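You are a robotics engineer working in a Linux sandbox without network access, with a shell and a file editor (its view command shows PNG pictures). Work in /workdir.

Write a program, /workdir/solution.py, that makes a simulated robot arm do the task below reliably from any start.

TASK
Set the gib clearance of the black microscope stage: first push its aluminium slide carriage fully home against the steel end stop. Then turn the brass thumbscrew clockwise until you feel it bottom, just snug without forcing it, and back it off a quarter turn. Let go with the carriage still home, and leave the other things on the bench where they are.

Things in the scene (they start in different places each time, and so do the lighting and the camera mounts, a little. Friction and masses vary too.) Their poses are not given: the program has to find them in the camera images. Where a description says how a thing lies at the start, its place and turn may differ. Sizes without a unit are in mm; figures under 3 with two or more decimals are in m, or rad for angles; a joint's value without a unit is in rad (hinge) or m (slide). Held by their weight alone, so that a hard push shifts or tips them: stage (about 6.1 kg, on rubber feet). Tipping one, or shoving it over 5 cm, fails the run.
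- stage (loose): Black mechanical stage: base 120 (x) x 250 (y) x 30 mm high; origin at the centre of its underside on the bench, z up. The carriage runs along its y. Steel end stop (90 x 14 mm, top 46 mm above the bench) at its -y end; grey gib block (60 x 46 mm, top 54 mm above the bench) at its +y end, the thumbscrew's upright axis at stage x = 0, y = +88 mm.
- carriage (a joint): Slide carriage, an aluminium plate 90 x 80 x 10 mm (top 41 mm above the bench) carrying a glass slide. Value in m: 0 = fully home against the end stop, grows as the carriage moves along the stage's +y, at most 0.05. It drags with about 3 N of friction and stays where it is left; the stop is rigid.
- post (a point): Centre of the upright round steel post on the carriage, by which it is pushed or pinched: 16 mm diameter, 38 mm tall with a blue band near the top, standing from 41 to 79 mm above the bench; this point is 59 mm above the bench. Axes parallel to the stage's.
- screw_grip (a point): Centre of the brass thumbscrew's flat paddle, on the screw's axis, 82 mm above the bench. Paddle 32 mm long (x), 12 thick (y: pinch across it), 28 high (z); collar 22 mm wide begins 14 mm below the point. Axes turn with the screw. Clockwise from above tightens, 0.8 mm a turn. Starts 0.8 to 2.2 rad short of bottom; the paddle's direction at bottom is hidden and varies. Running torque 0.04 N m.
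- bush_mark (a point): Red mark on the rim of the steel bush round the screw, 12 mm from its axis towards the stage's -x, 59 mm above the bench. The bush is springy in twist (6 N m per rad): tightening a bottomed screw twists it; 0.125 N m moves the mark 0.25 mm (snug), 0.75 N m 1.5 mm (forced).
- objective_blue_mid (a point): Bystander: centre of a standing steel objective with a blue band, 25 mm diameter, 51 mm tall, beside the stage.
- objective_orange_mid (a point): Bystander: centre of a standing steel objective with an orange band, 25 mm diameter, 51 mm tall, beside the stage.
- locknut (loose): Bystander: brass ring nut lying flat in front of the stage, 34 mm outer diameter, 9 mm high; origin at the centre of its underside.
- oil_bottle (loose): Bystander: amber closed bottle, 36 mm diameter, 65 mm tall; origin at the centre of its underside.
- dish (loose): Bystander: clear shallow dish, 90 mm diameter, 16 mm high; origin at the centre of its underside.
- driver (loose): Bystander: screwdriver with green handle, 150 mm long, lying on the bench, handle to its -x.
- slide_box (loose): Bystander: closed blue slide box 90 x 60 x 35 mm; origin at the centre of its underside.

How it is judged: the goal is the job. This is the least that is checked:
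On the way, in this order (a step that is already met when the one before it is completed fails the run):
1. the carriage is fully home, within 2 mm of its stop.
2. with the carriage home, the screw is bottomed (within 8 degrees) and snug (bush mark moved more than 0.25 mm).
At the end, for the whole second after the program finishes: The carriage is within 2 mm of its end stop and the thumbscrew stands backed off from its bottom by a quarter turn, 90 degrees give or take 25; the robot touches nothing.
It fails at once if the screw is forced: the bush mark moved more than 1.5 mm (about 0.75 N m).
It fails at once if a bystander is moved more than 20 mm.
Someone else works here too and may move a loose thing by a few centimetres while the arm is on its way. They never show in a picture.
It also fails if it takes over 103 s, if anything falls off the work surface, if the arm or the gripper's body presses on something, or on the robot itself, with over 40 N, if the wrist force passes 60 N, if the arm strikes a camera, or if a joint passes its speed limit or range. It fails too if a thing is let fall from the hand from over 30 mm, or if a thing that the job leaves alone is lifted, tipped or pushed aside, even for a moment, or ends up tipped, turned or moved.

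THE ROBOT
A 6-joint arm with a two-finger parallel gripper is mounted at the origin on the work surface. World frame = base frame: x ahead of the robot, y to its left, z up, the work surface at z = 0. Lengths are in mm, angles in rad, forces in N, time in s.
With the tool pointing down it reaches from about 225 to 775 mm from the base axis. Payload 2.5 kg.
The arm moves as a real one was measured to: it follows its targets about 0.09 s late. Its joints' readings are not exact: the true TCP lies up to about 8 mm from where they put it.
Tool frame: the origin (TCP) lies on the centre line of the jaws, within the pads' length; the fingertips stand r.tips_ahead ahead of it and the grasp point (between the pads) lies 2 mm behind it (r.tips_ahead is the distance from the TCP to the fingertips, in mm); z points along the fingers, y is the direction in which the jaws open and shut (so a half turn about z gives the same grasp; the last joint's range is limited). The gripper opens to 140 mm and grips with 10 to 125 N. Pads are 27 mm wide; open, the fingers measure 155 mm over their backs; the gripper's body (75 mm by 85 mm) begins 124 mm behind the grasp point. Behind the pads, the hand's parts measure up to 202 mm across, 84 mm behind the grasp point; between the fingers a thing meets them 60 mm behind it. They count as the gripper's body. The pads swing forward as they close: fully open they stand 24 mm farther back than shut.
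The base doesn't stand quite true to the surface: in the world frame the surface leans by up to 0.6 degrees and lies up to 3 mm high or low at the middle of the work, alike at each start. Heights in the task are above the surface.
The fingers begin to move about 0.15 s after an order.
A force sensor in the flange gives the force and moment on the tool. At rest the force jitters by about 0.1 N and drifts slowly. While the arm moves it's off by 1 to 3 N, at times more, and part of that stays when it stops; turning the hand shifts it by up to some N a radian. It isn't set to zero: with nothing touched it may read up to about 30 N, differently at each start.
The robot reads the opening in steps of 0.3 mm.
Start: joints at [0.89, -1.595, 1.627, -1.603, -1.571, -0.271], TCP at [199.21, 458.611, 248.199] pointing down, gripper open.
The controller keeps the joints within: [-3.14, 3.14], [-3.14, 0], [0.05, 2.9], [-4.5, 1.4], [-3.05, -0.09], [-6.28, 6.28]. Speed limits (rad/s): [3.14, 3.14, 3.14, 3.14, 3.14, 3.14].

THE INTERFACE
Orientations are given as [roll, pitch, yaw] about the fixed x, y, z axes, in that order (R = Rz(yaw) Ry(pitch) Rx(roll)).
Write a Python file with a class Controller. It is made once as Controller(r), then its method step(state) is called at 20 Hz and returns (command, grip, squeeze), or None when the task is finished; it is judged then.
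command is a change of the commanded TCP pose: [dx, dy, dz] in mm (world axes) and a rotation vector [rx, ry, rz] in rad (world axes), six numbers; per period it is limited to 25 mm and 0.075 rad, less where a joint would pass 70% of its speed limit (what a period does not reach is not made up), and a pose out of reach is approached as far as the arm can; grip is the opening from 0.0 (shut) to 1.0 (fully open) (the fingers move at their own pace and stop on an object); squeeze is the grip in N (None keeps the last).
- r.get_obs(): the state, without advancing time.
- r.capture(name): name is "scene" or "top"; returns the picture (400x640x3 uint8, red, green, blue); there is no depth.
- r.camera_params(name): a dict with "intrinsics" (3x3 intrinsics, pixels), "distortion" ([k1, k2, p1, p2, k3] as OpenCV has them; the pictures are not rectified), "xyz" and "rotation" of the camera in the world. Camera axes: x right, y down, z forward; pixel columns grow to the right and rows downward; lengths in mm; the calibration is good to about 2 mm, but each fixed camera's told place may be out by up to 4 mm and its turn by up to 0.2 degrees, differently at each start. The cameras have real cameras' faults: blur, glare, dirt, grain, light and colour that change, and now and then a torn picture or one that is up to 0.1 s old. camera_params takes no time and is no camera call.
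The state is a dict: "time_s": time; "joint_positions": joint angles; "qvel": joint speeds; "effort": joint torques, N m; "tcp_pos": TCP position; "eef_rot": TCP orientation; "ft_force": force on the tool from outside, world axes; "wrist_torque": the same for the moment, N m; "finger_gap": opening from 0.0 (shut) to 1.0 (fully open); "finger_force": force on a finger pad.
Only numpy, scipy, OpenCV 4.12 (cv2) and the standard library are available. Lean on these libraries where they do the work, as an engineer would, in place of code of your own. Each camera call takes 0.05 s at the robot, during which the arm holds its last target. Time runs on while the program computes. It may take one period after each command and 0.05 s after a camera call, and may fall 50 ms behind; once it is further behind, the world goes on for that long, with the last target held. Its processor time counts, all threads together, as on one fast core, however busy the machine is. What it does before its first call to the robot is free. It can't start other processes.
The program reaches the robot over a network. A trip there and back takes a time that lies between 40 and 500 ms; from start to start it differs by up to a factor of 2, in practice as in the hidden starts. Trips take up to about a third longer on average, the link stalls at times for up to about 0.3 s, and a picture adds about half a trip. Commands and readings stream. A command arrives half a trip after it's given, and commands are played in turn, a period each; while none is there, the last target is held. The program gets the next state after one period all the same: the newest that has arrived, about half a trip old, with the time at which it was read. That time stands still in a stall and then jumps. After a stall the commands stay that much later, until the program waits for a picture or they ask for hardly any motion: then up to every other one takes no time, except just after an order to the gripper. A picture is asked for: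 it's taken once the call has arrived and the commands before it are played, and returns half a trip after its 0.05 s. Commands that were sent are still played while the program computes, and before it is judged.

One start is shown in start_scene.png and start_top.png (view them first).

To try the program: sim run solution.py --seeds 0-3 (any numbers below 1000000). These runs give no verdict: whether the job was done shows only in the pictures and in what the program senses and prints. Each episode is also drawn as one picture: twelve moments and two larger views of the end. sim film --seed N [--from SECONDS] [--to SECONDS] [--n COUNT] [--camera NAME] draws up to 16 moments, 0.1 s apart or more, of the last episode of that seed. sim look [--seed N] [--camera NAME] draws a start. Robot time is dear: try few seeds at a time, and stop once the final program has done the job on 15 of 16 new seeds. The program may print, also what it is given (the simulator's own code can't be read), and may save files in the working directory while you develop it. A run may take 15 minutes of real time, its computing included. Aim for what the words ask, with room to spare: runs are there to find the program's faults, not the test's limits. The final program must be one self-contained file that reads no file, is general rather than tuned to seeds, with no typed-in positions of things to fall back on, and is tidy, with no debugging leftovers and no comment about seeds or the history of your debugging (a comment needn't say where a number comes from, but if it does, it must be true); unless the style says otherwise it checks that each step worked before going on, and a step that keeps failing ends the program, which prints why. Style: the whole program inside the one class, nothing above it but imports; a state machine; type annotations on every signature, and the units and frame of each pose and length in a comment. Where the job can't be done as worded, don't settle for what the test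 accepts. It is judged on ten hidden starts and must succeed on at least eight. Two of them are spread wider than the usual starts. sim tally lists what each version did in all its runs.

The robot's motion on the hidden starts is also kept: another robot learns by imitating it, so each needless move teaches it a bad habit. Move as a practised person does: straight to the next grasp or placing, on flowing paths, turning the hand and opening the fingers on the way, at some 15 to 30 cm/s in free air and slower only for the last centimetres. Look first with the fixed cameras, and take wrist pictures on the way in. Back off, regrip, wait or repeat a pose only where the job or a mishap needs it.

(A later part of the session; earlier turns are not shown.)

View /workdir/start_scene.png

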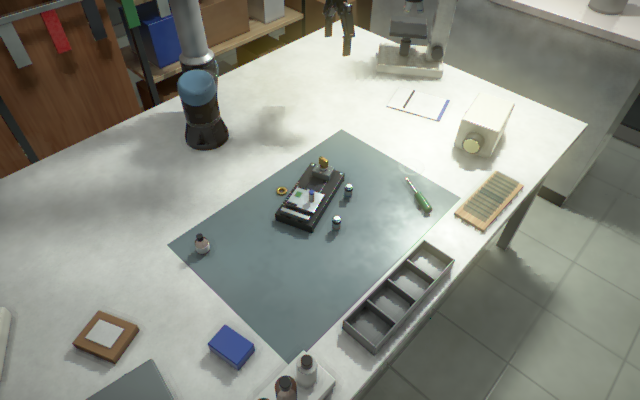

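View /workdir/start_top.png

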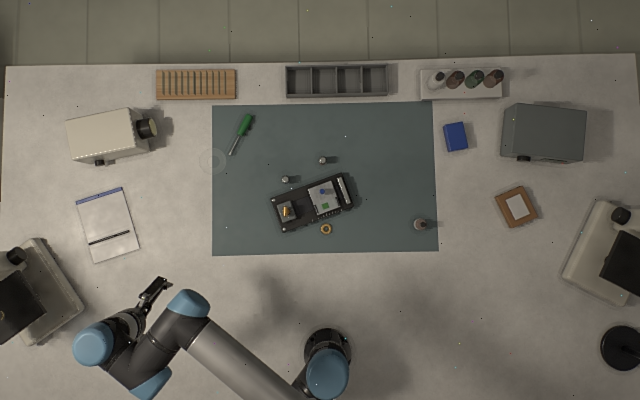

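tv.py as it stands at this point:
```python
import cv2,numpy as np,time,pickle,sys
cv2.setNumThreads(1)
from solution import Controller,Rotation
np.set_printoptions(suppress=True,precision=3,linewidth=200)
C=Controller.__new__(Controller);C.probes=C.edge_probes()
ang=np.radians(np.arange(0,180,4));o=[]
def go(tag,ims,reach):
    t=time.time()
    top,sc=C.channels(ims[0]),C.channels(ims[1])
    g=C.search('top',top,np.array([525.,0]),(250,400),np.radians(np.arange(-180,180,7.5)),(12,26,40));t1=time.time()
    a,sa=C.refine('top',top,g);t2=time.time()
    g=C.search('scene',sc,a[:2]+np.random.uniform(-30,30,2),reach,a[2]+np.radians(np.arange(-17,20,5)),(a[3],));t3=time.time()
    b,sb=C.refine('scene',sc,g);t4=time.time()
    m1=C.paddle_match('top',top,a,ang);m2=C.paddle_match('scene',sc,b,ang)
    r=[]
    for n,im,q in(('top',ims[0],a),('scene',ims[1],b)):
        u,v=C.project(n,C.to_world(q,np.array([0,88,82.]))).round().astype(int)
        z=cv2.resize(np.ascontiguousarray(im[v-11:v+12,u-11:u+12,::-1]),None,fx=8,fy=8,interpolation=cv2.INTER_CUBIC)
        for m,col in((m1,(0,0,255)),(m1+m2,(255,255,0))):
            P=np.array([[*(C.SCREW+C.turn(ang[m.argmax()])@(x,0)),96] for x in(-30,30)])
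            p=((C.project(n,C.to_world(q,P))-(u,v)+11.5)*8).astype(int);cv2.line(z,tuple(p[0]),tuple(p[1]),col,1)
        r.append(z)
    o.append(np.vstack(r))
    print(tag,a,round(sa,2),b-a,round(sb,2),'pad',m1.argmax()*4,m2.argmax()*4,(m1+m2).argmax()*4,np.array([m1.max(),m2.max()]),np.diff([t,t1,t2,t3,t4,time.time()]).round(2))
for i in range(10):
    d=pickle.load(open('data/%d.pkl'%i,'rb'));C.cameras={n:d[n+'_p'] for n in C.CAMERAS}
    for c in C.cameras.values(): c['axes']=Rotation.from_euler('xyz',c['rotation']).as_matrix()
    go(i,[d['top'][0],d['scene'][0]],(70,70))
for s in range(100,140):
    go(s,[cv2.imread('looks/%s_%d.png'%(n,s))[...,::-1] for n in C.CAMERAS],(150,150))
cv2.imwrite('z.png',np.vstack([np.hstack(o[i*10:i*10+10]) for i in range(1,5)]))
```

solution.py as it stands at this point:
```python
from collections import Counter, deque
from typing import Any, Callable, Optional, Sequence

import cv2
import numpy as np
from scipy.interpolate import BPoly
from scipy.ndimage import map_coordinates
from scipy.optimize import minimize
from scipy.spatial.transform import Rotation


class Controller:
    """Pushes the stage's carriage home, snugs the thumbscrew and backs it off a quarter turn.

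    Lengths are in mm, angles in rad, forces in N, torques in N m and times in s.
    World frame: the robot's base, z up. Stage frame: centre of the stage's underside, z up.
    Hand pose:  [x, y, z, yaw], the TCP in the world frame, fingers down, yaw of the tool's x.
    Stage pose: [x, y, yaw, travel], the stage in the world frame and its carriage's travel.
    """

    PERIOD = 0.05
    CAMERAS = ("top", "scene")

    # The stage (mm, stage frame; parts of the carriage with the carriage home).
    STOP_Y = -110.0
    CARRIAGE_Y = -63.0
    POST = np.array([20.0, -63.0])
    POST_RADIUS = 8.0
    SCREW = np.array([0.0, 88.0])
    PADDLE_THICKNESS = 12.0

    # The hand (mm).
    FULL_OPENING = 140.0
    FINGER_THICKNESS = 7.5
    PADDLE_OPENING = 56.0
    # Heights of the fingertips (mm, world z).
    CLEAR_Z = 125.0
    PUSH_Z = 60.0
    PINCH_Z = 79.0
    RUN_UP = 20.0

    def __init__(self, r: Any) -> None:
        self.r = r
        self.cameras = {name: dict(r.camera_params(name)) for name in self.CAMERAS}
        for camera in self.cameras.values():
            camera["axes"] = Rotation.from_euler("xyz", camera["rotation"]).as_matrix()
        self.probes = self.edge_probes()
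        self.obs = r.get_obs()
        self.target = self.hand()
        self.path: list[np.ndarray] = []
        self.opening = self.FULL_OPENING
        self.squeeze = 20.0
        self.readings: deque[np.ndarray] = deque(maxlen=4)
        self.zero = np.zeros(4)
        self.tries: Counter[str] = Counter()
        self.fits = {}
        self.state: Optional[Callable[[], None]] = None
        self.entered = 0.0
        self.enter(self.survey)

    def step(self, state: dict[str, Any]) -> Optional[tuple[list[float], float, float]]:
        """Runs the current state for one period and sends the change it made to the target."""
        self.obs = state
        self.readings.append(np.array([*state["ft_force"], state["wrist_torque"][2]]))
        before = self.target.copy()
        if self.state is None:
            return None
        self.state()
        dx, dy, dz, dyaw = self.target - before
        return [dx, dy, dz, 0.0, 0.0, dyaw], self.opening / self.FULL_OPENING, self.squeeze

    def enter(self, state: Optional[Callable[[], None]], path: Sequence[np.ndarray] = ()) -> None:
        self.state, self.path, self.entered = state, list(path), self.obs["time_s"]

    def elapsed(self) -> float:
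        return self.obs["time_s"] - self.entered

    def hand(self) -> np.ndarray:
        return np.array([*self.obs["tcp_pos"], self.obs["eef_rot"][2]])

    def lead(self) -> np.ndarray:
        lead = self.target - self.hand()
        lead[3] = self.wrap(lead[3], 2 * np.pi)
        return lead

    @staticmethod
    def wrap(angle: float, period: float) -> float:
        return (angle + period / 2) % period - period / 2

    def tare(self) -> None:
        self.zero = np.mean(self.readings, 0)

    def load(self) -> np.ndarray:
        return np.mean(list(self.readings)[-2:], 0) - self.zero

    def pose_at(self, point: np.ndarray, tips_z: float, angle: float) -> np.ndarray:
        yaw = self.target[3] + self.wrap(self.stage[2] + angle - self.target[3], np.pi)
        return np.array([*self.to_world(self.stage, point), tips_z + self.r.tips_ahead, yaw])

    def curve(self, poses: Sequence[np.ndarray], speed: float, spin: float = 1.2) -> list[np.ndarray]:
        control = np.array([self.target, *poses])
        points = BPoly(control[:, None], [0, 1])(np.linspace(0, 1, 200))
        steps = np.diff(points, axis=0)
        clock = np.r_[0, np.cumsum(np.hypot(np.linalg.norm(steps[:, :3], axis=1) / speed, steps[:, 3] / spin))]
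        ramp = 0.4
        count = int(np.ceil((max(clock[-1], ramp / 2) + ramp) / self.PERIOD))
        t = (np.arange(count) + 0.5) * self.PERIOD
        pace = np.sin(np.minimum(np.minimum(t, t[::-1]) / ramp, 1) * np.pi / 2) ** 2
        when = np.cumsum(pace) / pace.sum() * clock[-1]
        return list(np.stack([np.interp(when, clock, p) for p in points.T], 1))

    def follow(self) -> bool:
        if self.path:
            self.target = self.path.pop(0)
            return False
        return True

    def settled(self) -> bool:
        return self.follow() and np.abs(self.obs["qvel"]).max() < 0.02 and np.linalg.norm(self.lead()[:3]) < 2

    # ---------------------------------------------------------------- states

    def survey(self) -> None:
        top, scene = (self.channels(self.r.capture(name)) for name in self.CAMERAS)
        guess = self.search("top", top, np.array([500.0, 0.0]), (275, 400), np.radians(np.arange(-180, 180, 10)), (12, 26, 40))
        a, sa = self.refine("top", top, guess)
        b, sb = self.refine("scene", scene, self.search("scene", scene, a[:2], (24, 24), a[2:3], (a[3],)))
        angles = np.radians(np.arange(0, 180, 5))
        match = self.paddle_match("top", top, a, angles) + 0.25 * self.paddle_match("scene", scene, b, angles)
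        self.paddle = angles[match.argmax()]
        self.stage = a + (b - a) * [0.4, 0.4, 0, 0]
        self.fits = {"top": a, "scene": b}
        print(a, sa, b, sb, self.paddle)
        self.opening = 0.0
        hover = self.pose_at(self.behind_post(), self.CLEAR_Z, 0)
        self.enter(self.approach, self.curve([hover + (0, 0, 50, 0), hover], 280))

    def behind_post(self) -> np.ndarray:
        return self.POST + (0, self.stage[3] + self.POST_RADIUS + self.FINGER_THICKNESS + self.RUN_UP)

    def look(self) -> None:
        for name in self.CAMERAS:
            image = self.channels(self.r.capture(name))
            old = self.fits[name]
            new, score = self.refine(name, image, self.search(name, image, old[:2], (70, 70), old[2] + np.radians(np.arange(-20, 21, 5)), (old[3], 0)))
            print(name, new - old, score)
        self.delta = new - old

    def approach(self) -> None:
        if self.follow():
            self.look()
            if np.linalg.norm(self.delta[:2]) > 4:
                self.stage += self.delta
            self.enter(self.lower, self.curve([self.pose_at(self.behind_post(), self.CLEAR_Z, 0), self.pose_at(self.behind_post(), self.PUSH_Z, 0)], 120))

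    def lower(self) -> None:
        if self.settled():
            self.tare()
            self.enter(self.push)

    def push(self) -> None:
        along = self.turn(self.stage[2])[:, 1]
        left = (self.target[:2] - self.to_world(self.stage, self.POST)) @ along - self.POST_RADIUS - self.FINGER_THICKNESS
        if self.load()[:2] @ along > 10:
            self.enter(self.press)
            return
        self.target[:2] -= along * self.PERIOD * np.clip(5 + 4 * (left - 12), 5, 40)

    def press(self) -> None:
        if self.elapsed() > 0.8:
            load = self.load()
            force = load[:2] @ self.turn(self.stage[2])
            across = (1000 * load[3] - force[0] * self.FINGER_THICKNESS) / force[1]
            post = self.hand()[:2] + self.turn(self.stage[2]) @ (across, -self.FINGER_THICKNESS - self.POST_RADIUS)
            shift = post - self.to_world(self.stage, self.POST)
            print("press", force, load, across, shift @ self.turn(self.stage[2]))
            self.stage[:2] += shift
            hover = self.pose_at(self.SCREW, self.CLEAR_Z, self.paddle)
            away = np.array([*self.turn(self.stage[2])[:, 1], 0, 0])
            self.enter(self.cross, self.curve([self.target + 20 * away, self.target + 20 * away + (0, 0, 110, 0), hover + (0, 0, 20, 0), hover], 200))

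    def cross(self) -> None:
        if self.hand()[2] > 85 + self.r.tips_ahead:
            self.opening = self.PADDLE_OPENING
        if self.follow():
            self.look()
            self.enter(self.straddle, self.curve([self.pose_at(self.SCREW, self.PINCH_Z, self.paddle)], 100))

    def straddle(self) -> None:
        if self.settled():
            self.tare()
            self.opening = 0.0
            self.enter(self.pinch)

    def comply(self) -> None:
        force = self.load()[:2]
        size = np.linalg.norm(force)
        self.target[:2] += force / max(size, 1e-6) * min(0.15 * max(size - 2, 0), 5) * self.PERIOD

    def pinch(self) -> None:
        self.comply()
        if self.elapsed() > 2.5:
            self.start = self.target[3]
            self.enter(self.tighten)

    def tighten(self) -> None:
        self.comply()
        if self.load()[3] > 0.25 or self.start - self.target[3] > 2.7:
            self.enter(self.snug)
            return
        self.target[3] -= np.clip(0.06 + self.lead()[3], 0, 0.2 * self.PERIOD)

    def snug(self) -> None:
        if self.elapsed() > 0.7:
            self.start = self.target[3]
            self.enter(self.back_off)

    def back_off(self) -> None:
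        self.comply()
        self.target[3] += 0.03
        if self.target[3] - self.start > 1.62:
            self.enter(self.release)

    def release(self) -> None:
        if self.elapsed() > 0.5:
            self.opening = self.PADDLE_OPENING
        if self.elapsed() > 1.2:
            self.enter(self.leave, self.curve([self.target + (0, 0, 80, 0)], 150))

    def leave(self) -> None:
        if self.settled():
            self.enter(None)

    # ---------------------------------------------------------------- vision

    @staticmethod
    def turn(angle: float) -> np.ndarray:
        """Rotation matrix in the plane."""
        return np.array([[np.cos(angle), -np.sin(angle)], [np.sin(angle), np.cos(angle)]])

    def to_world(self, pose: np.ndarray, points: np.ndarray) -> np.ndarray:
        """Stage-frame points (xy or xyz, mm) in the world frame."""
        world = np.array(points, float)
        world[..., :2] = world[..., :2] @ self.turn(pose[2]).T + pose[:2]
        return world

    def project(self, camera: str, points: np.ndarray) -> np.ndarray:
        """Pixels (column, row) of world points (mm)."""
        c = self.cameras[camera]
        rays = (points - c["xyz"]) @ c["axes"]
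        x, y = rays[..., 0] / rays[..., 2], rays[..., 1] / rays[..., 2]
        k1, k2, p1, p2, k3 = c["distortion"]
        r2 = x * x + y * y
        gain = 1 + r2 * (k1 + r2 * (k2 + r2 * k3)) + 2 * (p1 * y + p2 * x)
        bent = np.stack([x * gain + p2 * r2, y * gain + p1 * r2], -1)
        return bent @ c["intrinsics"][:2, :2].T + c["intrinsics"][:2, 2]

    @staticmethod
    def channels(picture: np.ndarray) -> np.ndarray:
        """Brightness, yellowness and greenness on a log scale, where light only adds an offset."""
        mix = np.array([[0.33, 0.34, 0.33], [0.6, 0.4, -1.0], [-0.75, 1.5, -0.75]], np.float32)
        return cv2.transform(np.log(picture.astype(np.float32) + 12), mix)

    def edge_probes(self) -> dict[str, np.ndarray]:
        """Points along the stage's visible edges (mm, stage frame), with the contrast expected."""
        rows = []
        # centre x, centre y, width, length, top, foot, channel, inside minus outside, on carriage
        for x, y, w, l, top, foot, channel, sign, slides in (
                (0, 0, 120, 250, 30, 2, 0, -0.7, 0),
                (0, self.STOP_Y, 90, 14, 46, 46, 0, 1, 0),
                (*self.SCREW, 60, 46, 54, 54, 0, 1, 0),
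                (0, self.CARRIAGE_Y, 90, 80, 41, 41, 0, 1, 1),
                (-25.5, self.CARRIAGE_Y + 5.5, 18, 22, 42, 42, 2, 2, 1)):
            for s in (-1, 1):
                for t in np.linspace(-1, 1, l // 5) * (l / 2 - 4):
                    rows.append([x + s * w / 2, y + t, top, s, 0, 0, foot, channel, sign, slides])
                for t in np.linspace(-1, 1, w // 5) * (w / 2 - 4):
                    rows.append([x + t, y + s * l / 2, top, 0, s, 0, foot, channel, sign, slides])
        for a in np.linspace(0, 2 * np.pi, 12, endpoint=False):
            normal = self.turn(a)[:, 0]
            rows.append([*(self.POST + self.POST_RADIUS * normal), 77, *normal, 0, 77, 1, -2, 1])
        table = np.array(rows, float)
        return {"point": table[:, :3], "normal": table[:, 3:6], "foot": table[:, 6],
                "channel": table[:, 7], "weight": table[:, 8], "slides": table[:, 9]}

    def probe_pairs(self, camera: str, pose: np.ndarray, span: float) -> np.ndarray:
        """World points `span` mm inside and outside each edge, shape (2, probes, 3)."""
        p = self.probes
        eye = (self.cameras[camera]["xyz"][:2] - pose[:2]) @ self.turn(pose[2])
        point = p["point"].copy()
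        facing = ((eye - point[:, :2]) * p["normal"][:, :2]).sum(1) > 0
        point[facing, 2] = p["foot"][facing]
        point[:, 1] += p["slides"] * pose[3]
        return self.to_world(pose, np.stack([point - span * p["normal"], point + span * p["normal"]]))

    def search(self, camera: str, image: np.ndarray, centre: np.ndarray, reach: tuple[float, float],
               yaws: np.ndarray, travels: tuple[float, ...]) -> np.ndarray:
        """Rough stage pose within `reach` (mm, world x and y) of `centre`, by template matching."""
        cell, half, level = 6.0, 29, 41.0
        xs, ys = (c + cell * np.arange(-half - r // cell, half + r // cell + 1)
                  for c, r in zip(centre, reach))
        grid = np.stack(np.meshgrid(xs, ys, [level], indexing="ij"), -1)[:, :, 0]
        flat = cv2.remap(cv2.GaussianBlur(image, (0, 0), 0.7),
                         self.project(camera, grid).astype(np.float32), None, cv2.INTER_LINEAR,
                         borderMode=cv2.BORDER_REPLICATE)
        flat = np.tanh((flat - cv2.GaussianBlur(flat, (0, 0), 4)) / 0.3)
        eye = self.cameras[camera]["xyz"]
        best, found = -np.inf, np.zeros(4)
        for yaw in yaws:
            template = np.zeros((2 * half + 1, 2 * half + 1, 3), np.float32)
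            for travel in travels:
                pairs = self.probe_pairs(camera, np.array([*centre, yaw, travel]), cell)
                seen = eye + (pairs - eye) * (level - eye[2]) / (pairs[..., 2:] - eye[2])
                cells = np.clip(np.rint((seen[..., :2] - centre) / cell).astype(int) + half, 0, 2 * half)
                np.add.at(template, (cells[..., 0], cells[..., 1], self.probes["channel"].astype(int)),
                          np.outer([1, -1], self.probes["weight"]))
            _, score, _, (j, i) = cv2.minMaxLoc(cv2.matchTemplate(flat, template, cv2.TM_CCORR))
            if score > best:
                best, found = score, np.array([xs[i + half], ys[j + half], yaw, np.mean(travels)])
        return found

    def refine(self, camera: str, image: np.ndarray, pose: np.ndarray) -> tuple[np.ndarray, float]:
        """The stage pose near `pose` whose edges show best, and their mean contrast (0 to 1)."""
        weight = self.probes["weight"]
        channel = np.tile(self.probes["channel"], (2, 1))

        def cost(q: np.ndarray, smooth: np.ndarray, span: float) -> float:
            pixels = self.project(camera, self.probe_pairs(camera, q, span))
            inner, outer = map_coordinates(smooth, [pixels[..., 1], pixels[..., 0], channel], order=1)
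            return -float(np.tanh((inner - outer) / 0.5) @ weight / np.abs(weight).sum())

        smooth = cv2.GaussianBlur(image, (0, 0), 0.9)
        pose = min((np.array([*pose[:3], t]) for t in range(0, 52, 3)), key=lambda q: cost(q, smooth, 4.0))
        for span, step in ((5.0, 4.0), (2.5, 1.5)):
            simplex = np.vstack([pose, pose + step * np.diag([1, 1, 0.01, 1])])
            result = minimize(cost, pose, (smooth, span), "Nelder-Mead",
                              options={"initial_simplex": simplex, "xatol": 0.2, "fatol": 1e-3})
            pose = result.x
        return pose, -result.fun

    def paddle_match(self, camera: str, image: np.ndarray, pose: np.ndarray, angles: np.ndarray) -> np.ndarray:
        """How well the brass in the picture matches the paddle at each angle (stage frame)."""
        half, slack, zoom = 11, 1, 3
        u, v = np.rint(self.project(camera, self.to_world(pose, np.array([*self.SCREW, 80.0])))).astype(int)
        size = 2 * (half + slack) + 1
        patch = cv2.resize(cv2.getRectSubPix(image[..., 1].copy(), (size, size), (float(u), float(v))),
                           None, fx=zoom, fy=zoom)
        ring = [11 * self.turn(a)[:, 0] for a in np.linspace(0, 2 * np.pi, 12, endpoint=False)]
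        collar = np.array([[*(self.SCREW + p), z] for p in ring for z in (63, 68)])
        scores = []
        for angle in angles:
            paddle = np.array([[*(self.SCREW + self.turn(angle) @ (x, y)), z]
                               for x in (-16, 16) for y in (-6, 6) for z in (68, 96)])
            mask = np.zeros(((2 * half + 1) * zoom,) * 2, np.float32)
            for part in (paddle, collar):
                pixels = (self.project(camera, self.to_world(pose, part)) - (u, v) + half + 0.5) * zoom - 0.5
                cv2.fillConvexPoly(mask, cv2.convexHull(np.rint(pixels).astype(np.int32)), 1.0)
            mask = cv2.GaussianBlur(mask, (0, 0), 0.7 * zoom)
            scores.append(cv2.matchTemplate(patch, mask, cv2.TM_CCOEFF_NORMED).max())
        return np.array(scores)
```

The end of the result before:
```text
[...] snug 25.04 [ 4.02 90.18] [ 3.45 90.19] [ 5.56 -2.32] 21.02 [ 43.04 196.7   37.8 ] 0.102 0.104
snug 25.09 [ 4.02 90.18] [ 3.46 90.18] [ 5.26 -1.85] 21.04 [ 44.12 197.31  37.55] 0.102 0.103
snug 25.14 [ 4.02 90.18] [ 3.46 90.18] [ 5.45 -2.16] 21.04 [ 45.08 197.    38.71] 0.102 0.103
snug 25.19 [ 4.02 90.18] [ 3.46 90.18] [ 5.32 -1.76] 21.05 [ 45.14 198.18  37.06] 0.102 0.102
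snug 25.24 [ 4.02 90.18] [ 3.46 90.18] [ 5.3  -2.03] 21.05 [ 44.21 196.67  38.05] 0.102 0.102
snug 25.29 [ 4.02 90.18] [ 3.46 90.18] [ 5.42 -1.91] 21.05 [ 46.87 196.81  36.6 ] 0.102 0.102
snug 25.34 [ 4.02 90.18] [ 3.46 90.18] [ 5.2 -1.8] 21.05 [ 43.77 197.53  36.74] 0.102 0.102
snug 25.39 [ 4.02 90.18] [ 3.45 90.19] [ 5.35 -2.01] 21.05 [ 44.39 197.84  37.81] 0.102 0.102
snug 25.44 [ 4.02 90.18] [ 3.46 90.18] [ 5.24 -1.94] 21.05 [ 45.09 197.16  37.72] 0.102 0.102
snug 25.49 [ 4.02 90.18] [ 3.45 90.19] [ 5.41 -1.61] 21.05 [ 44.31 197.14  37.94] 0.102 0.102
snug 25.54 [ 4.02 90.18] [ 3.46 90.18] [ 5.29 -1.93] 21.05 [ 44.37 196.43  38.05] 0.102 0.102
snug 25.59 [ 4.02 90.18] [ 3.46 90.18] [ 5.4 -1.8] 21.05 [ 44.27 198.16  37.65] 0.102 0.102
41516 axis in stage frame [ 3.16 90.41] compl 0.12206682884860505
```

```bash
cd /workdir; python3 - <<'E'
import pickle,numpy as np
np.set_printoptions(suppress=True,precision=2,linewidth=200)
for k in('43008','41516'):
    L=pickle.load(open('logs/%s.pkl'%k,'rb'))['log']
    for i,x in enumerate(L):
        if i%14==0 and x[0] not in('push',):
            o=x[1];M=o['wrist_torque'];print(x[0],round(o['eef_rot'][2],2),o['ft_force'],np.array([-M[1],M[0]])/.325,round(M[2],3))
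E
for s in $(seq 140 259); do for c in top scene; do f=$(sim look --seed $s --camera $c | awk '{print $2}'); mv $f looks/${c}_$s.png; done; done
```

```text
survey 1.16 [  4.33   7.64 -12.76] [0.76 0.58] -0.083
approach 1.33 [  2.28   8.34 -14.05] [0.58 0.72] -0.082
approach 1.75 [  0.81   7.32 -12.92] [0.45 0.68] -0.078
approach 2.17 [ -2.7    6.33 -13.33] [0.11 0.64] -0.074
approach 2.59 [ -4.88   3.39 -11.36] [-0.19  0.54] -0.055
lower 2.7 [ -4.45   1.71 -11.88] [-0.2   0.37] -0.025
lower 2.7 [ -5.16   1.62 -12.53] [-0.25  0.38] -0.048
press 2.7 [  1.64  11.8  -14.37] [ 6.46 10.48] -0.012
press 2.7 [  3.77  14.05 -14.85] [ 8.13 12.96] -0.001
cross 2.64 [ -4.27   2.57 -13.92] [-0.12  0.38] -0.047
cross 2.05 [ -2.25   5.4  -12.14] [0.18 0.63] -0.053
straddle 1.74 [ -0.21   6.9  -12.47] [0.45 0.61] -0.06
straddle 1.74 [ -1.02   7.82 -12.22] [0.29 0.77] -0.089
pinch 1.74 [ 11.45  10.16 -16.51] [13.02  3.58] -0.034
pinch 1.74 [  7.47   9.23 -14.46] [8.73 2.87] -0.026
pinch 1.74 [  4.3    9.06 -12.38] [5.28 2.47] -0.03
tighten 1.74 [  2.79   8.66 -12.45] [3.71 2.21] -0.04
tighten 1.61 [  2.79   7.94 -12.16] [2.81 2.26] -0.037
tighten 1.47 [  2.98   8.98 -11.64] [2.19 2.32] -0.04
tighten 1.33 [  4.07   8.86 -10.45] [1.04 2.18] -0.046
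tighten 1.19 [  3.91  10.08 -10.23] [0.2  2.21] -0.05
tighten 1.05 [  3.48   8.38 -10.28] [-0.75  1.76] -0.047
tighten 0.91 [ 2.9   8.11 -9.08] [-2.16  1.72] -0.062
tighten 0.77 [ 2.97  8.11 -9.02] [-2.99  1.72] -0.046
tighten 0.63 [ 2.99  7.57 -8.25] [-3.97  1.65] -0.054
tighten 0.49 [ 2.99  5.62 -7.19] [-4.9   1.57] -0.054
tighten 0.35 [ 2.75  5.7  -7.15] [-5.64  1.53] -0.048
tighten 0.21 [ 1.68  5.39 -6.4 ] [-6.85  2.03] -0.026
snug 0.1 [ 3.15  4.17 -7.57] [-6.1   1.39] 0.291
back_off 0.15 [ 1.95  5.2  -6.59] [-6.92  1.97] 0.111
back_off 0.57 [-1.76  7.72 -5.  ] [-8.67  3.06] -0.154
back_off 0.88 [-2.5   9.67 -5.65] [-9.12  3.23] -0.157
back_off 1.29 [-6.69 10.32 -4.22] [-9.59  3.24] -0.142
release 1.71 [-7.78  9.89 -5.03] [-8.23  2.62] -0.139
release 1.72 [ -0.49   7.74 -13.06] [0.39 0.7 ] -0.086
leave 1.72 [ -0.2    7.44 -13.11] [0.4  0.72] -0.075
leave 1.72 [ -0.12   7.95 -12.26] [0.39 0.73] -0.073
survey 1.16 [ 0.95 -7.78 -3.3 ] [-0.12 -0.22] -0.09
approach 1.07 [ 0.5  -6.32 -4.09] [-0.14 -0.22] -0.087
approach 0.81 [-0.47 -7.52 -4.22] [-0.16 -0.23] -0.103
approach 0.56 [-1.14 -8.   -4.1 ] [-0.14 -0.25] -0.12
lower 0.4 [-1.74 -7.44 -3.8 ] [-0.19 -0.22] -0.118
lower 0.4 [-2.19 -8.55 -3.75] [-0.18 -0.17] -0.125
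press 0.4 [-10.08   4.04   0.28] [-9.01 12.55] -0.15
cross 0.4 [-10.06   3.67  -0.12] [-8.73 12.3 ] -0.151
cross 0.2 [-3.37 -7.65 -3.26] [-0.2  -0.21] -0.142
straddle -0.21 [-4.83 -6.6  -3.63] [-0.23 -0.03] -0.139
straddle -0.21 [-5.19 -7.57 -3.42] [-0.13 -0.07] -0.14
pinch -0.21 [-4.85 -7.2  -3.74] [-0.22 -0.1 ] -0.149
pinch -0.21 [-4.43  2.25 -1.51] [ 0.97 10.15] -0.205
pinch -0.21 [-5.17 -0.64 -0.73] [0.53 6.95] -0.201
pinch -0.21 [-4.87 -2.52 -0.66] [0.46 5.02] -0.203
tighten -0.29 [-5.62 -2.68 -0.4 ] [0.15 4.44] -0.117
tighten -0.43 [-5.5  -2.84 -1.29] [0.16 4.42] -0.104
tighten -0.57 [-5.27 -2.45 -1.82] [0.52 4.42] -0.102
tighten -0.71 [-4.27 -1.97 -1.61] [1.33 4.04] -0.103
tighten -0.85 [-3.98 -1.42 -2.92] [2.02 3.64] -0.082
tighten -0.99 [-4.22 -1.81 -3.24] [2.67 2.84] -0.097
tighten -1.13 [-3.78 -1.48 -2.85] [3.28 1.94] -0.076
tighten -1.27 [-2.92 -2.28 -3.19] [3.8  0.83] -0.052
tighten -1.41 [-2.62 -2.71 -4.47] [ 4.25 -0.16] -0.055
tighten -1.55 [-1.19 -2.66 -4.02] [ 4.63 -1.26] -0.047
tighten -1.69 [-0.73 -3.55 -4.48] [ 5.   -2.37] -0.017
tighten -1.83 [-1.42 -4.2  -4.89] [ 4.85 -3.73] -0.025
snug -1.97 [-0.48 -4.8  -3.89] [ 4.87 -4.66] 0.16
back_off -2.0 [-0.29 -4.88 -4.76] [ 4.79 -4.8 ] 0.238
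back_off -1.7 [-5.25 -6.82 -1.29] [-0.32 -6.18] -0.103
back_off -1.27 [-10.61  -9.68   1.78] [-4.98 -7.76] -0.149
back_off -0.85 [-12.45 -14.     3.83] [-6.52 -9.86] -0.196
release -0.43 [-10.28 -16.23   4.55] [ -6.02 -10.78] -0.175
release -0.38 [-5.59 -5.27 -3.97] [-0.2  0.3] -0.148
leave -0.38 [-5.7  -6.46 -3.98] [-0.18 -0.01] -0.148
leave -0.38 [-5.91 -6.44 -2.36] [-0.15 -0.06] -0.135
```

```bash
cd /workdir; python3 - <<'E'
old=open('solution.py').read()
vision=old[old.index("    # ---------------------------------------------------------------- vision"):]
head='''from collections import Counter, deque
from typing import Any, Callable, Optional, Sequence

import cv2
import numpy as np
from scipy.interpolate import BPoly
from scipy.ndimage import map_coordinates
from scipy.optimize import minimize
from scipy.spatial.transform import Rotation


class Controller:
    """Pushes the stage's carriage home, snugs the thumbscrew and backs it off a quarter turn.

    A state machine with one method per state, called once per period:
    survey > approach > lower > push > press > cross > straddle > pinch > tighten > back_off
    > release > leave. A step that fails is tried again by way of `withdraw`.

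    Lengths are in mm, angles in rad, forces in N, torques in N m and times in s.
    World frame: the robot's base, z up. Stage frame: centre of the stage's underside, z up.
    Hand pose:  [x, y, z, yaw], the TCP in the world frame, fingers down, yaw of the tool's x.
    Stage pose: [x, y, yaw, travel], the stage in the world frame and its carriage's travel.
    """

    PERIOD = 0.05  # s
    STATE_TIMEOUT = 30.0  # s
    MAX_TRIES = 4

    # The stage (mm, stage frame, carriage home).
    STOP_Y = -110.0
    CARRIAGE_Y = -63.0
    POST = np.array([20.0, -63.0])
    POST_RADIUS = 8.0
    SCREW = np.array([0.0, 88.0])
    PADDLE_THICKNESS = 12.0

    # The hand (mm, tool frame).
    FULL_OPENING = 140.0
    PADDLE_OPENING = 50.0
    FINGER_THICKNESS = 7.5
    PAD_WIDTH = 27.0
    SENSOR_TO_PADS = 325.0
    SQUEEZE = 20.0  # N
    GIVE = 0.12  # mm per N: how far a side force holds the TCP back from its target

    # Heights of the fingertips (mm, world z).
    CLEAR_Z = 125.0
    PUSH_Z = 60.0
    PINCH_Z = 79.0

    # Pushing the carriage.
    RUN_UP = 22.0  # mm along the stage's y, from the finger to the post
    PUSH_SPEED = 35.0  # mm/s
    HOME_FORCE = 9.0  # N
    MAX_PUSH_FORCE = 16.0  # N

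    # Turning the screw.
    FREE_TURN = 0.5  # rad that can be turned before the screw may bottom
    MAX_TURN = 2.8  # rad
    SNUG_TORQUE = 0.23  # N m above the running torque
    MAX_TORQUE = 0.33  # N m above the running torque
    TWIST_STIFFNESS = 3.7  # N m per rad, bush and fingers together

    def __init__(self, r: Any) -> None:
        self.r = r
        self.cameras = {name: dict(r.camera_params(name)) for name in ("top", "scene")}
        for camera in self.cameras.values():
            camera["axes"] = Rotation.from_euler("xyz", camera["rotation"]).as_matrix()
        self.probes = self.edge_probes()
        self.obs = r.get_obs()

        self.stage = np.zeros(4)  # stage pose as the cameras together see it
        self.camera_bias: dict[str, np.ndarray] = {}  # each camera's stage pose less that one
        self.felt_shift = np.zeros(2)  # mm, world xy: where the hand felt the stage less where it is seen
        self.paddle = 0.0  # rad, stage frame: direction of the paddle's length
        self.pinch_z = self.PINCH_Z  # mm, world z of the fingertips on the paddle
        self.touch_y = 0.0  # mm, stage y of the TCP when it was last known to be clear of the post
        self.touched = False
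        self.grip_yaw = 0.0  # rad, world: the hand's yaw when it took the paddle
        self.torques: list[tuple[float, float]] = []  # (rad turned, N m) while tightening

        self.target = self.hand()  # hand pose wanted
        self.sent = self.target.copy()  # hand pose commanded so far
        self.path: list[np.ndarray] = []  # hand poses still to command, one per period
        self.opening = self.FULL_OPENING  # mm between the pads
        self.readings: deque[np.ndarray] = deque(maxlen=4)
        self.zero = np.zeros(4)
        self.failures: Counter[str] = Counter()
        self.state: Optional[Callable[[], None]] = self.survey
        self.entered = self.obs["time_s"]

    def step(self, state: dict[str, Any]) -> Optional[tuple[list[float], float, float]]:
        """Runs the current state for one period and sends the change it made to the target."""
        if self.state is None:
            return None
        self.obs = state
        # The bending moments tell the side force with far less drift than the force channels do.
        mx, my, mz = state["wrist_torque"]
        lever = self.SENSOR_TO_PADS / 1000  # m
        self.readings.append(np.array([-my / lever, mx / lever, state["ft_force"][2], mz]))
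        if self.elapsed() > self.STATE_TIMEOUT:
            self.give_up(f"'{self.state.__name__}' did not finish")
        else:
            self.state()
        dx, dy, dz, dyaw = self.target - self.sent
        self.sent = self.target.copy()
        return [dx, dy, dz, 0.0, 0.0, dyaw], self.opening / self.FULL_OPENING, self.SQUEEZE

    # ---------------------------------------------------------------- states

    def survey(self) -> None:
        """Finds the stage and the paddle's direction with both cameras, then sets off."""
        images = {name: self.channels(self.r.capture(name)) for name in self.cameras}
        first, second = ("scene", "top") if self.failures["survey"] % 2 else ("top", "scene")
        middle, reach = np.array([500.0, 0.0]), (275.0, 400.0)  # mm, world xy: the arm's work area
        fits = {first: self.locate(first, images[first], middle, reach,
                                   np.radians(np.arange(-180, 180, 10)), (12, 26, 40))}
        fits[second] = self.locate(second, images[second], fits[first][:2], (30.0, 30.0),
                                   fits[first][2:3], (fits[first][3],))
        angles = np.radians(np.arange(0, 180, 5))
        match = sum(weight * self.paddle_match(name, images[name], fits[name], angles)
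                    for name, weight in (("top", 0.8), ("scene", 0.2)))
        if not self.agree(fits["top"], fits["scene"], 28.0) or match.max() < 0.6:
            self.may_retry("survey", "the cameras do not agree on the stage and its thumbscrew")
            return
        self.paddle = angles[match.argmax()]
        self.stage = fits["top"] + (fits["scene"] - fits["top"]) * (0.45, 0.45, 0, 0)
        self.camera_bias = {name: fit - self.stage for name, fit in fits.items()}
        self.head_for_post()

    def approach(self) -> None:
        """Flies to above the post and makes sure that the stage is still there."""
        if self.follow() and self.look():
            above, start = self.above_post(), self.behind_post(self.RUN_UP, self.PUSH_Z)
            bend = self.behind_post(self.RUN_UP + 12, self.PUSH_Z)
            self.tare()
            self.enter(self.lower, self.curve([above, above, bend, start], 150, self.PUSH_SPEED))

    def lower(self) -> None:
        """Swings the shut fingers down behind the post and into the push."""
        if np.linalg.norm(self.load()[:3]) > 12:
            self.retry("lower", "the fingers hit something on the way down to the post")
        elif self.follow():
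            self.touched = False
            self.enter(self.push)
            self.push()

    def push(self) -> None:
        """Pushes briskly while the stop cannot be near, then gently until the stop is felt."""
        along = self.turn(self.stage[2])[:, 1]  # world direction of the stage's +y
        hand_y, target_y = self.to_stage(self.hand())[1], self.to_stage(self.target)[1]  # mm, stage y
        force = self.load()[:2] @ along
        self.touched |= self.obs["finger_force"] > 0.5 or force > 2
        if not self.touched:
            self.touch_y = hand_y
        if force > self.HOME_FORCE and self.touch_y - hand_y > self.stage[3] - 6:
            self.enter(self.press)
        elif force > self.HOME_FORCE and self.elapsed() > 6:
            self.retry("push", "the carriage sticks short of its stop")
        elif hand_y < self.POST[1] - 15:
            self.retry("push", "the end stop was not felt")
        else:
            # Bounding the target's lead on the hand bounds the force, however late the readings are.
            limit = min(self.touch_y - self.stage[3] + 2, hand_y - self.GIVE * self.MAX_PUSH_FORCE)
            advance = np.clip(0.6 * (target_y - limit), 0, self.PUSH_SPEED * self.PERIOD)
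            self.target[:2] -= advance * along

    def press(self) -> None:
        """Reads the post's place from the contact, which ties the cameras' view to the hand."""
        if self.elapsed() < 0.3:
            return
        load = self.load(4)
        side, force = load[:2] @ self.turn(self.stage[2])  # N, stage x and y
        if force < 0.7 * self.HOME_FORCE:
            self.retry("push", "the carriage does not rest against its stop")
            return
        # The post's centre from the TCP (mm, stage axes); the twist tells where it meets the finger.
        across = (1000 * load[3] - side * self.FINGER_THICKNESS) / force
        offset = (np.clip(across, -self.PAD_WIDTH / 2, self.PAD_WIDTH / 2),
                  self.GIVE * force - self.FINGER_THICKNESS - self.POST_RADIUS)
        post = self.hand()[:2] + self.turn(self.stage[2]) @ offset
        self.felt_shift = post - self.to_world(self.stage, self.POST)
        self.stage[3] = 0.0
        back = self.target + (*(20 * self.turn(self.stage[2])[:, 1]), 0, 0)
        above = self.above_screw()
        self.enter(self.cross, self.curve([back, back + (0, 0, 100, 0), above + (0, 0, 20, 0), above], 200))

    def cross(self) -> None:
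        """Arcs over to the screw, turning and opening the hand, and sees that the carriage is home."""
        if self.hand()[2] - self.r.tips_ahead > self.PUSH_Z + 20:
            self.opening = self.PADDLE_OPENING
        if self.follow() and self.look():
            if self.stage[3] == 0:
                self.tare()
                grasp = self.pose_at(self.SCREW, self.pinch_z, self.paddle)
                above = self.above_screw()
                self.enter(self.straddle, self.curve([above, above, grasp], 110))
            elif self.may_retry("push", "the carriage is seen to be off its stop"):
                self.head_for_post()

    def straddle(self) -> None:
        """Lowers the open fingers either side of the paddle."""
        if np.linalg.norm(self.load()[:3]) > 12:
            self.retry("straddle", "the fingers hit something on the way down to the paddle")
        elif self.follow():
            self.opening = 0.0
            self.enter(self.pinch)

    def pinch(self) -> None:
        """Closes on the paddle, lets the hand centre on it and checks what it holds."""
        self.comply()
        held = self.obs["finger_force"] > self.SQUEEZE / 2 and abs(self.gap() - self.PADDLE_THICKNESS) < 2.5
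        if held and np.linalg.norm(self.load()[:2]) < 8:
            self.grip_yaw = self.target[3]
            self.torques = []
            self.enter(self.tighten)
        elif self.elapsed() > (6.0 if held else 2.5):
            gap = self.gap()
            if gap < 8:  # shut on air
                self.pinch_z = max(self.pinch_z - 7, self.PUSH_Z + 5)
            elif 19 < gap < 27:  # on the collar
                self.pinch_z += 7
            elif gap >= 27:  # on the paddle's ends
                self.paddle += np.pi / 2
            self.retry("pinch", f"the fingers closed to {gap:.0f} mm and do not hold the paddle squarely")

    def tighten(self) -> None:
        """Turns clockwise until the torque rises above the running torque by the snug amount."""
        self.comply()
        turned, asked = self.grip_yaw - self.hand_yaw(), self.grip_yaw - self.target[3]
        torque = self.load()[3]
        self.torques.append((turned, torque))
        # The sensor's zero shifts as the hand turns, so the running torque is read just behind.
        behind = [t for angle, t in self.torques if 0.12 < turned - angle < 0.4]
        rise = torque - (np.median(behind) if len(behind) > 2 else 0.04)
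        if rise > self.SNUG_TORQUE:
            bottom = self.hand_yaw() + rise / self.TWIST_STIFFNESS
            quarter_back = np.array([*self.target[:3], bottom + np.pi / 2])
            self.enter(self.back_off, self.curve([quarter_back], spin=0.9))
        elif abs(self.gap() - self.PADDLE_THICKNESS) > 4:
            self.give_up("the paddle slipped in the fingers while tightening")
        elif turned > self.MAX_TURN or torque > 0.6:
            self.give_up("no clear bottom was felt on the screw")
        else:
            # The target leads by no more than the twist that would bring the torque to its cap.
            limit = max(self.FREE_TURN, turned + (self.MAX_TORQUE - max(rise, 0)) / self.TWIST_STIFFNESS)
            speed = min(0.15 + 2 * self.elapsed(), np.interp(asked, (0.25, self.FREE_TURN), (0.7, 0.28)))
            self.target[3] -= np.clip(limit - asked, 0, speed * self.PERIOD)

    def back_off(self) -> None:
        """Turns a quarter turn back from the bottom."""
        self.comply()
        if self.path:
            self.target[3] = self.path.pop(0)[3]
        elif abs(self.gap() - self.PADDLE_THICKNESS) > 4:
            self.give_up("the paddle slipped in the fingers while backing off")
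        elif abs(self.target[3] - self.hand_yaw()) < 0.03:
            self.opening = self.PADDLE_OPENING
            self.enter(self.release)

    def release(self) -> None:
        """Waits for the pads to part from the paddle."""
        if self.gap() > self.PADDLE_THICKNESS + 10:
            self.enter(self.leave, self.rise(self.CLEAR_Z + 30))

    def leave(self) -> None:
        """Rises clear of the stage and ends the program."""
        if self.follow() and self.at_rest():
            self.enter(None)

    def withdraw(self) -> None:
        """Rises from a failed step and heads for whichever part of the job is still to do."""
        if self.follow():
            if self.stage[3] > 0:
                self.head_for_post()
            else:
                self.enter(self.cross, self.curve([self.above_screw()], 150))

    # ---------------------------------------------------------------- transitions

    def enter(self, state: Optional[Callable[[], None]], path: Sequence[np.ndarray] = ()) -> None:
        """Changes state; `path` holds the hand poses that the new state is to follow."""
        self.state, self.path, self.entered = state, list(path), self.obs["time_s"]

    def elapsed(self) -> float:
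        """Time in the current state (s)."""
        return self.obs["time_s"] - self.entered

    def head_for_post(self) -> None:
        """Starts the flight to the post, shutting the fingers on the way."""
        self.opening = 0.0
        above = self.above_post()
        self.enter(self.approach, self.curve([above + (0, 0, 40, 0), above], 270))

    def may_retry(self, step: str, reason: str) -> bool:
        """Counts a failure of `step`, and gives up if it has failed too often."""
        self.failures[step] += 1
        if self.failures[step] >= self.MAX_TRIES:
            self.give_up(reason)
            return False
        print(f"Trying again: {reason}.")
        return True

    def retry(self, step: str, reason: str) -> None:
        """Lets go and withdraws, to try `step` again."""
        if self.may_retry(step, reason):
            self.let_go(self.withdraw)

    def give_up(self, reason: str) -> None:
        """Prints why the job cannot be finished, lets go and leaves."""
        print(f"Giving up: {reason}.")
        if self.state == self.leave:
            self.enter(None)
        else:
            self.let_go(self.leave)

    def let_go(self, then: Callable[[], None]) -> None:
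        """Frees the paddle if it may be held, and starts upwards in state `then`."""
        pause = []
        if self.state in (self.pinch, self.tighten, self.back_off):
            self.opening = self.PADDLE_OPENING
            pause = [self.target.copy() for _ in range(8)]
        self.enter(then, pause + self.rise(self.CLEAR_Z))

    # ---------------------------------------------------------------- sensing

    def hand(self) -> np.ndarray:
        """Measured hand pose."""
        return np.array([*self.obs["tcp_pos"], self.obs["eef_rot"][2]])

    def hand_yaw(self) -> float:
        """Measured yaw of the hand (rad, world), in the same turn as the target's."""
        return self.target[3] + self.wrap(self.obs["eef_rot"][2] - self.target[3], 2 * np.pi)

    def gap(self) -> float:
        """Measured distance between the pads (mm)."""
        return self.obs["finger_gap"] * self.FULL_OPENING

    def at_rest(self) -> bool:
        """Whether the joints stand still."""
        return bool(np.abs(self.obs["qvel"]).max() < 0.015)

    def tare(self) -> None:
        """Takes the present load as zero."""
        self.zero = np.mean(self.readings, 0)

    def load(self, count: int = 2) -> np.ndarray:
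        """Force on the fingers (N, world xyz) and torque about z (N m) over the last readings."""
        return np.mean(list(self.readings)[-count:], 0) - self.zero

    def look(self) -> bool:
        """Updates the stage pose, in case it was moved. A change has to show in two pictures."""
        candidates = [self.stage]
        for name in ("scene", "top") * 3:
            expected = self.stage + self.camera_bias[name]
            seen = self.locate(name, self.channels(self.r.capture(name)), expected[:2], (72.0, 72.0),
                               expected[2] + np.radians(np.arange(-24, 25, 6)), (self.stage[3],))
            seen -= self.camera_bias[name]
            confirmed = next((pose for pose in candidates if self.agree(pose, seen, 4.0)), None)
            if confirmed is not None:
                break
            candidates.append(seen)
        else:
            self.give_up("the stage cannot be found again")
            return False
        if confirmed is not self.stage:
            print("The stage is not as it was seen before; following it.")
            # If the move came before the push, the hand has already felt it.
            move = self.to_world(confirmed, self.POST) - self.to_world(self.stage, self.POST)
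            if self.felt_shift.any():
                self.felt_shift = min(self.felt_shift, self.felt_shift - move, key=np.linalg.norm)
            self.stage = np.array([*confirmed[:3], confirmed[3] if confirmed[3] > 4 else 0.0])
        self.obs = self.r.get_obs()
        if self.at_rest():  # the robot drops what it could not reach in time, so start from where it is
            self.target = np.array([*self.obs["tcp_pos"], self.hand_yaw()])
            self.sent = self.target.copy()
        return True

    # ---------------------------------------------------------------- motion

    def pose_at(self, point: np.ndarray, tips_z: float, angle: float) -> np.ndarray:
        """Hand pose over `point` (mm, stage xy) with the pads along `angle` (rad, stage frame).

        The fingertips are at `tips_z` (mm, world). Of the two equal yaws, it is the one that
        needs the least turn of the wrist.
        """
        x, y = self.to_world(self.stage, point) + self.felt_shift
        carried = self.target[3] + np.arctan2(y, x) - np.arctan2(self.target[1], self.target[0])
        yaw = carried + self.wrap(self.stage[2] + angle - carried, np.pi)
        return np.array([x, y, tips_z + self.r.tips_ahead, yaw])

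    def behind_post(self, clearance: float, tips_z: float) -> np.ndarray:
        """Hand pose with the shut fingers `clearance` mm to the stage's +y of the post."""
        back = self.stage[3] + self.POST_RADIUS + self.FINGER_THICKNESS + clearance
        return self.pose_at(self.POST + (0, back), tips_z, 0.0)

    def above_post(self) -> np.ndarray:
        """Hand pose from which the push starts."""
        return self.behind_post(self.RUN_UP + 8, self.CLEAR_Z)

    def above_screw(self) -> np.ndarray:
        """Hand pose from which the paddle is taken."""
        return self.pose_at(self.SCREW, self.CLEAR_Z, self.paddle)

    def rise(self, tips_z: float) -> list[np.ndarray]:
        """Path straight up until the fingertips are at least at `tips_z` (mm, world)."""
        z = max(tips_z + self.r.tips_ahead, self.target[2])
        return self.curve([np.array([*self.target[:2], z, self.target[3]])], 160)

    def curve(self, poses: Sequence[np.ndarray], speed: float = 150.0, end_speed: float = 0.0,
              spin: float = 1.4) -> list[np.ndarray]:
        """Hand poses, one per period, on the Bezier curve from the target with control points `poses`.

        It eases in to `speed` (mm/s) or `spin` (rad/s), and out to `end_speed` (mm/s).
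        """
        ramp = 0.4  # s
        points = BPoly(np.array([self.target, *poses])[:, None], [0, 1])(np.linspace(0, 1, 200))
        steps = np.diff(points, axis=0)
        cost = np.hypot(np.linalg.norm(steps[:, :3], axis=1) / speed, steps[:, 3] / spin)
        clock = np.r_[0, np.cumsum(cost)]  # s at full pace
        t = np.arange(self.PERIOD / 2, clock[-1] + ramp, self.PERIOD)
        ease = np.sin(np.minimum(t / ramp, 1) * np.pi / 2) ** 2
        pace = np.minimum(ease, np.maximum(ease[::-1], end_speed / speed))
        when = np.cumsum(pace) / pace.sum() * clock[-1]
        return list(np.stack([np.interp(when, clock, values) for values in points.T], 1))

    def follow(self) -> bool:
        """Moves the target one period along the path; True once there is none left."""
        if not self.path:
            return True
        self.target = self.path.pop(0)
        return False

    def comply(self) -> None:
        """Lets the target yield to side forces, so that the hand turns about the screw's own axis."""
        force = self.load()[:2]
        size = max(float(np.linalg.norm(force)), 1e-6)
        speed = np.clip(0.4 * (size - 1.0), 0.0, 8.0)  # mm/s
        self.target[:2] += force / size * speed * self.PERIOD

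    # ---------------------------------------------------------------- geometry

    @staticmethod
    def wrap(angle: float, period: float) -> float:
        """The angle (rad) brought to within half a period of zero."""
        return (angle + period / 2) % period - period / 2

    @staticmethod
    def turn(angle: float) -> np.ndarray:
        """Rotation matrix in the plane."""
        return np.array([[np.cos(angle), -np.sin(angle)], [np.sin(angle), np.cos(angle)]])

    def to_world(self, pose: np.ndarray, points: np.ndarray) -> np.ndarray:
        """Stage-frame points (mm, xy or xyz) in the world frame, for the stage pose `pose`."""
        world = np.array(points, float)
        world[..., :2] = world[..., :2] @ self.turn(pose[2]).T + pose[:2]
        return world

    def to_stage(self, hand: np.ndarray) -> np.ndarray:
        """Place of a hand pose in the stage frame (mm, xy)."""
        return (hand[:2] - self.felt_shift - self.stage[:2]) @ self.turn(self.stage[2])

    def agree(self, a: np.ndarray, b: np.ndarray, distance: float) -> bool:
        """Whether two stage poses are alike, their origins within `distance` mm."""
        return bool(np.linalg.norm(a[:2] - b[:2]) < distance and abs(a[2] - b[2]) < 0.05
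                    and abs(a[3] - b[3]) < 5)

    # ---------------------------------------------------------------- vision

'''
vision=vision[vision.index("    def project"):]
vision=vision.replace('''    def search(self''','''    def locate(self, camera: str, image: np.ndarray, centre: np.ndarray, reach: tuple[float, float],
               yaws: np.ndarray, travels: tuple[float, ...]) -> np.ndarray:
        """Stage pose within `reach` of `centre` (mm, world xy) and near one of `yaws` (rad, world)."""
        return self.refine(camera, image, self.search(camera, image, centre, reach, yaws, travels))

    def search(self''')
vision=vision.replace(''' -> tuple[np.ndarray, float]:
        """The stage pose near `pose` whose edges show best, and their mean contrast (0 to 1)."""''',''' -> np.ndarray:
        """The stage pose near `pose` whose edges show the most contrast in the picture."""''').replace("return pose, -result.fun","return pose")
vision=vision.replace('''            result = minimize(cost, pose, (smooth, span), "Nelder-Mead",
                              options={"initial_simplex": simplex, "xatol": 0.2, "fatol": 1e-3})
            pose = result.x
''','''            pose = minimize(cost, pose, (smooth, span), "Nelder-Mead",
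                            options={"initial_simplex": simplex, "xatol": 0.2, "fatol": 1e-3}).x
''')
vision=vision.replace('''"""Rough stage pose within `reach` (mm, world x and y) of `centre`, by template matching."""
        cell, half, level = 6.0, 29, 41.0''','''"""Rough stage pose, by matching its edges to the picture laid flat at the carriage's height."""
        cell, half, level = 6.0, 29, 41.0  # mm per cell, the template's half size in cells, mm world z''')
vision=vision.replace("half, slack, zoom = 11, 1, 3","half, slack, zoom = 11, 1, 3  # the template's half size and its play (pixels), magnification")
vision=vision.replace('''        ring = [11''','''        # Corners of the collar and the paddle (mm, stage frame).
        ring = [11''')
open('solution.py','w').write(head+vision)
E
cat > tv.py <<'E'
import cv2,numpy as np,time,pickle,sys,io
cv2.setNumThreads(1)
from multiprocessing import Pool
from solution import Controller
np.set_printoptions(suppress=True,precision=3,linewidth=200)
d=pickle.load(open('data/0.pkl','rb'))
class R:
    tips_ahead=17
    def __init__(s,k): s.k=k
    def get_obs(s): return d['obs']
    def camera_params(s,n): return d[n+'_p']
    def capture(s,n): return cv2.imread('looks/%s_%d.png'%(n,s.k))[...,::-1].copy()
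def go(k):
    r=R(k);C=Controller(r);t=time.time()
    top,sc=C.channels(r.capture('top')),C.channels(r.capture('scene'))
    a=C.locate('top',top,np.array([500.,0]),(275,400),np.radians(np.arange(-180,180,10)),(12,26,40));t=time.time()-t
    b=C.locate('scene',sc,a[:2],(120,120),a[2]+np.radians(np.arange(-21,25,6)),(a[3],))
    an=np.radians(np.arange(0,180,5));m1=C.paddle_match('top',top,a,an);m=.8*m1+.2*C.paddle_match('scene',sc,b,an)
    return [k,*a,*(b-a),m.max(),C.wrap(an[m.argmax()]-an[m1.argmax()],np.pi),t]
o=np.array(Pool(4).map(go,range(100,260)))
print(o.min(0),o.max(0),np.median(o,0),sep='\n')
print(o[(abs(o[:,7])>.07)|(abs(o[:,8])>4)|(o[:,9]<.8)|(abs(o[:,10])>.2)|(np.hypot(o[:,5],o[:,6])>85)])
E
OMP_NUM_THREADS=1 python3 tv.py
```

```text
[ 100.     407.74  -218.46    -0.45    15.649  -46.363  -38.62    -0.078   -3.117    0.798   -0.262    1.075]
[259.    689.042 203.136   0.456  48.228  41.131  45.944   0.059   4.102   0.962   0.175   1.735]
[179.5   532.341  11.47   -0.007  31.673  -4.383   7.359  -0.006  -0.119   0.926   0.      1.305]
[[ 107.     506.059  -84.342    0.21    20.452  -32.219  -12.574    0.025   -0.581    0.926   -0.262    1.328]
 [ 113.     476.929 -193.838    0.092   41.865    7.851   25.707   -0.077   -0.345    0.944    0.087    1.211]
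 [ 116.     484.485   22.151    0.426   40.979   -8.851    9.514   -0.077    0.586    0.933    0.       1.312]
 [ 118.     667.892  101.12    -0.231   28.643  -12.629   36.883   -0.071    1.906    0.908   -0.175    1.263]
 [ 140.     550.377  140.056   -0.253   47.155   -1.355   -6.213    0.022    1.026    0.852   -0.262    1.454]
 [ 167.     439.691  109.263   -0.308   24.296   31.879   19.888   -0.078   -0.338    0.906    0.       1.145]
 [ 184.     570.151   59.718    0.204   42.058  -33.205   16.566    0.002    4.102    0.845    0.       1.348]
 [ 258.     586.865  166.425   -0.372   31.776   -8.331   -0.332    0.033   -1.098    0.798   -0.262    1.247]]
```

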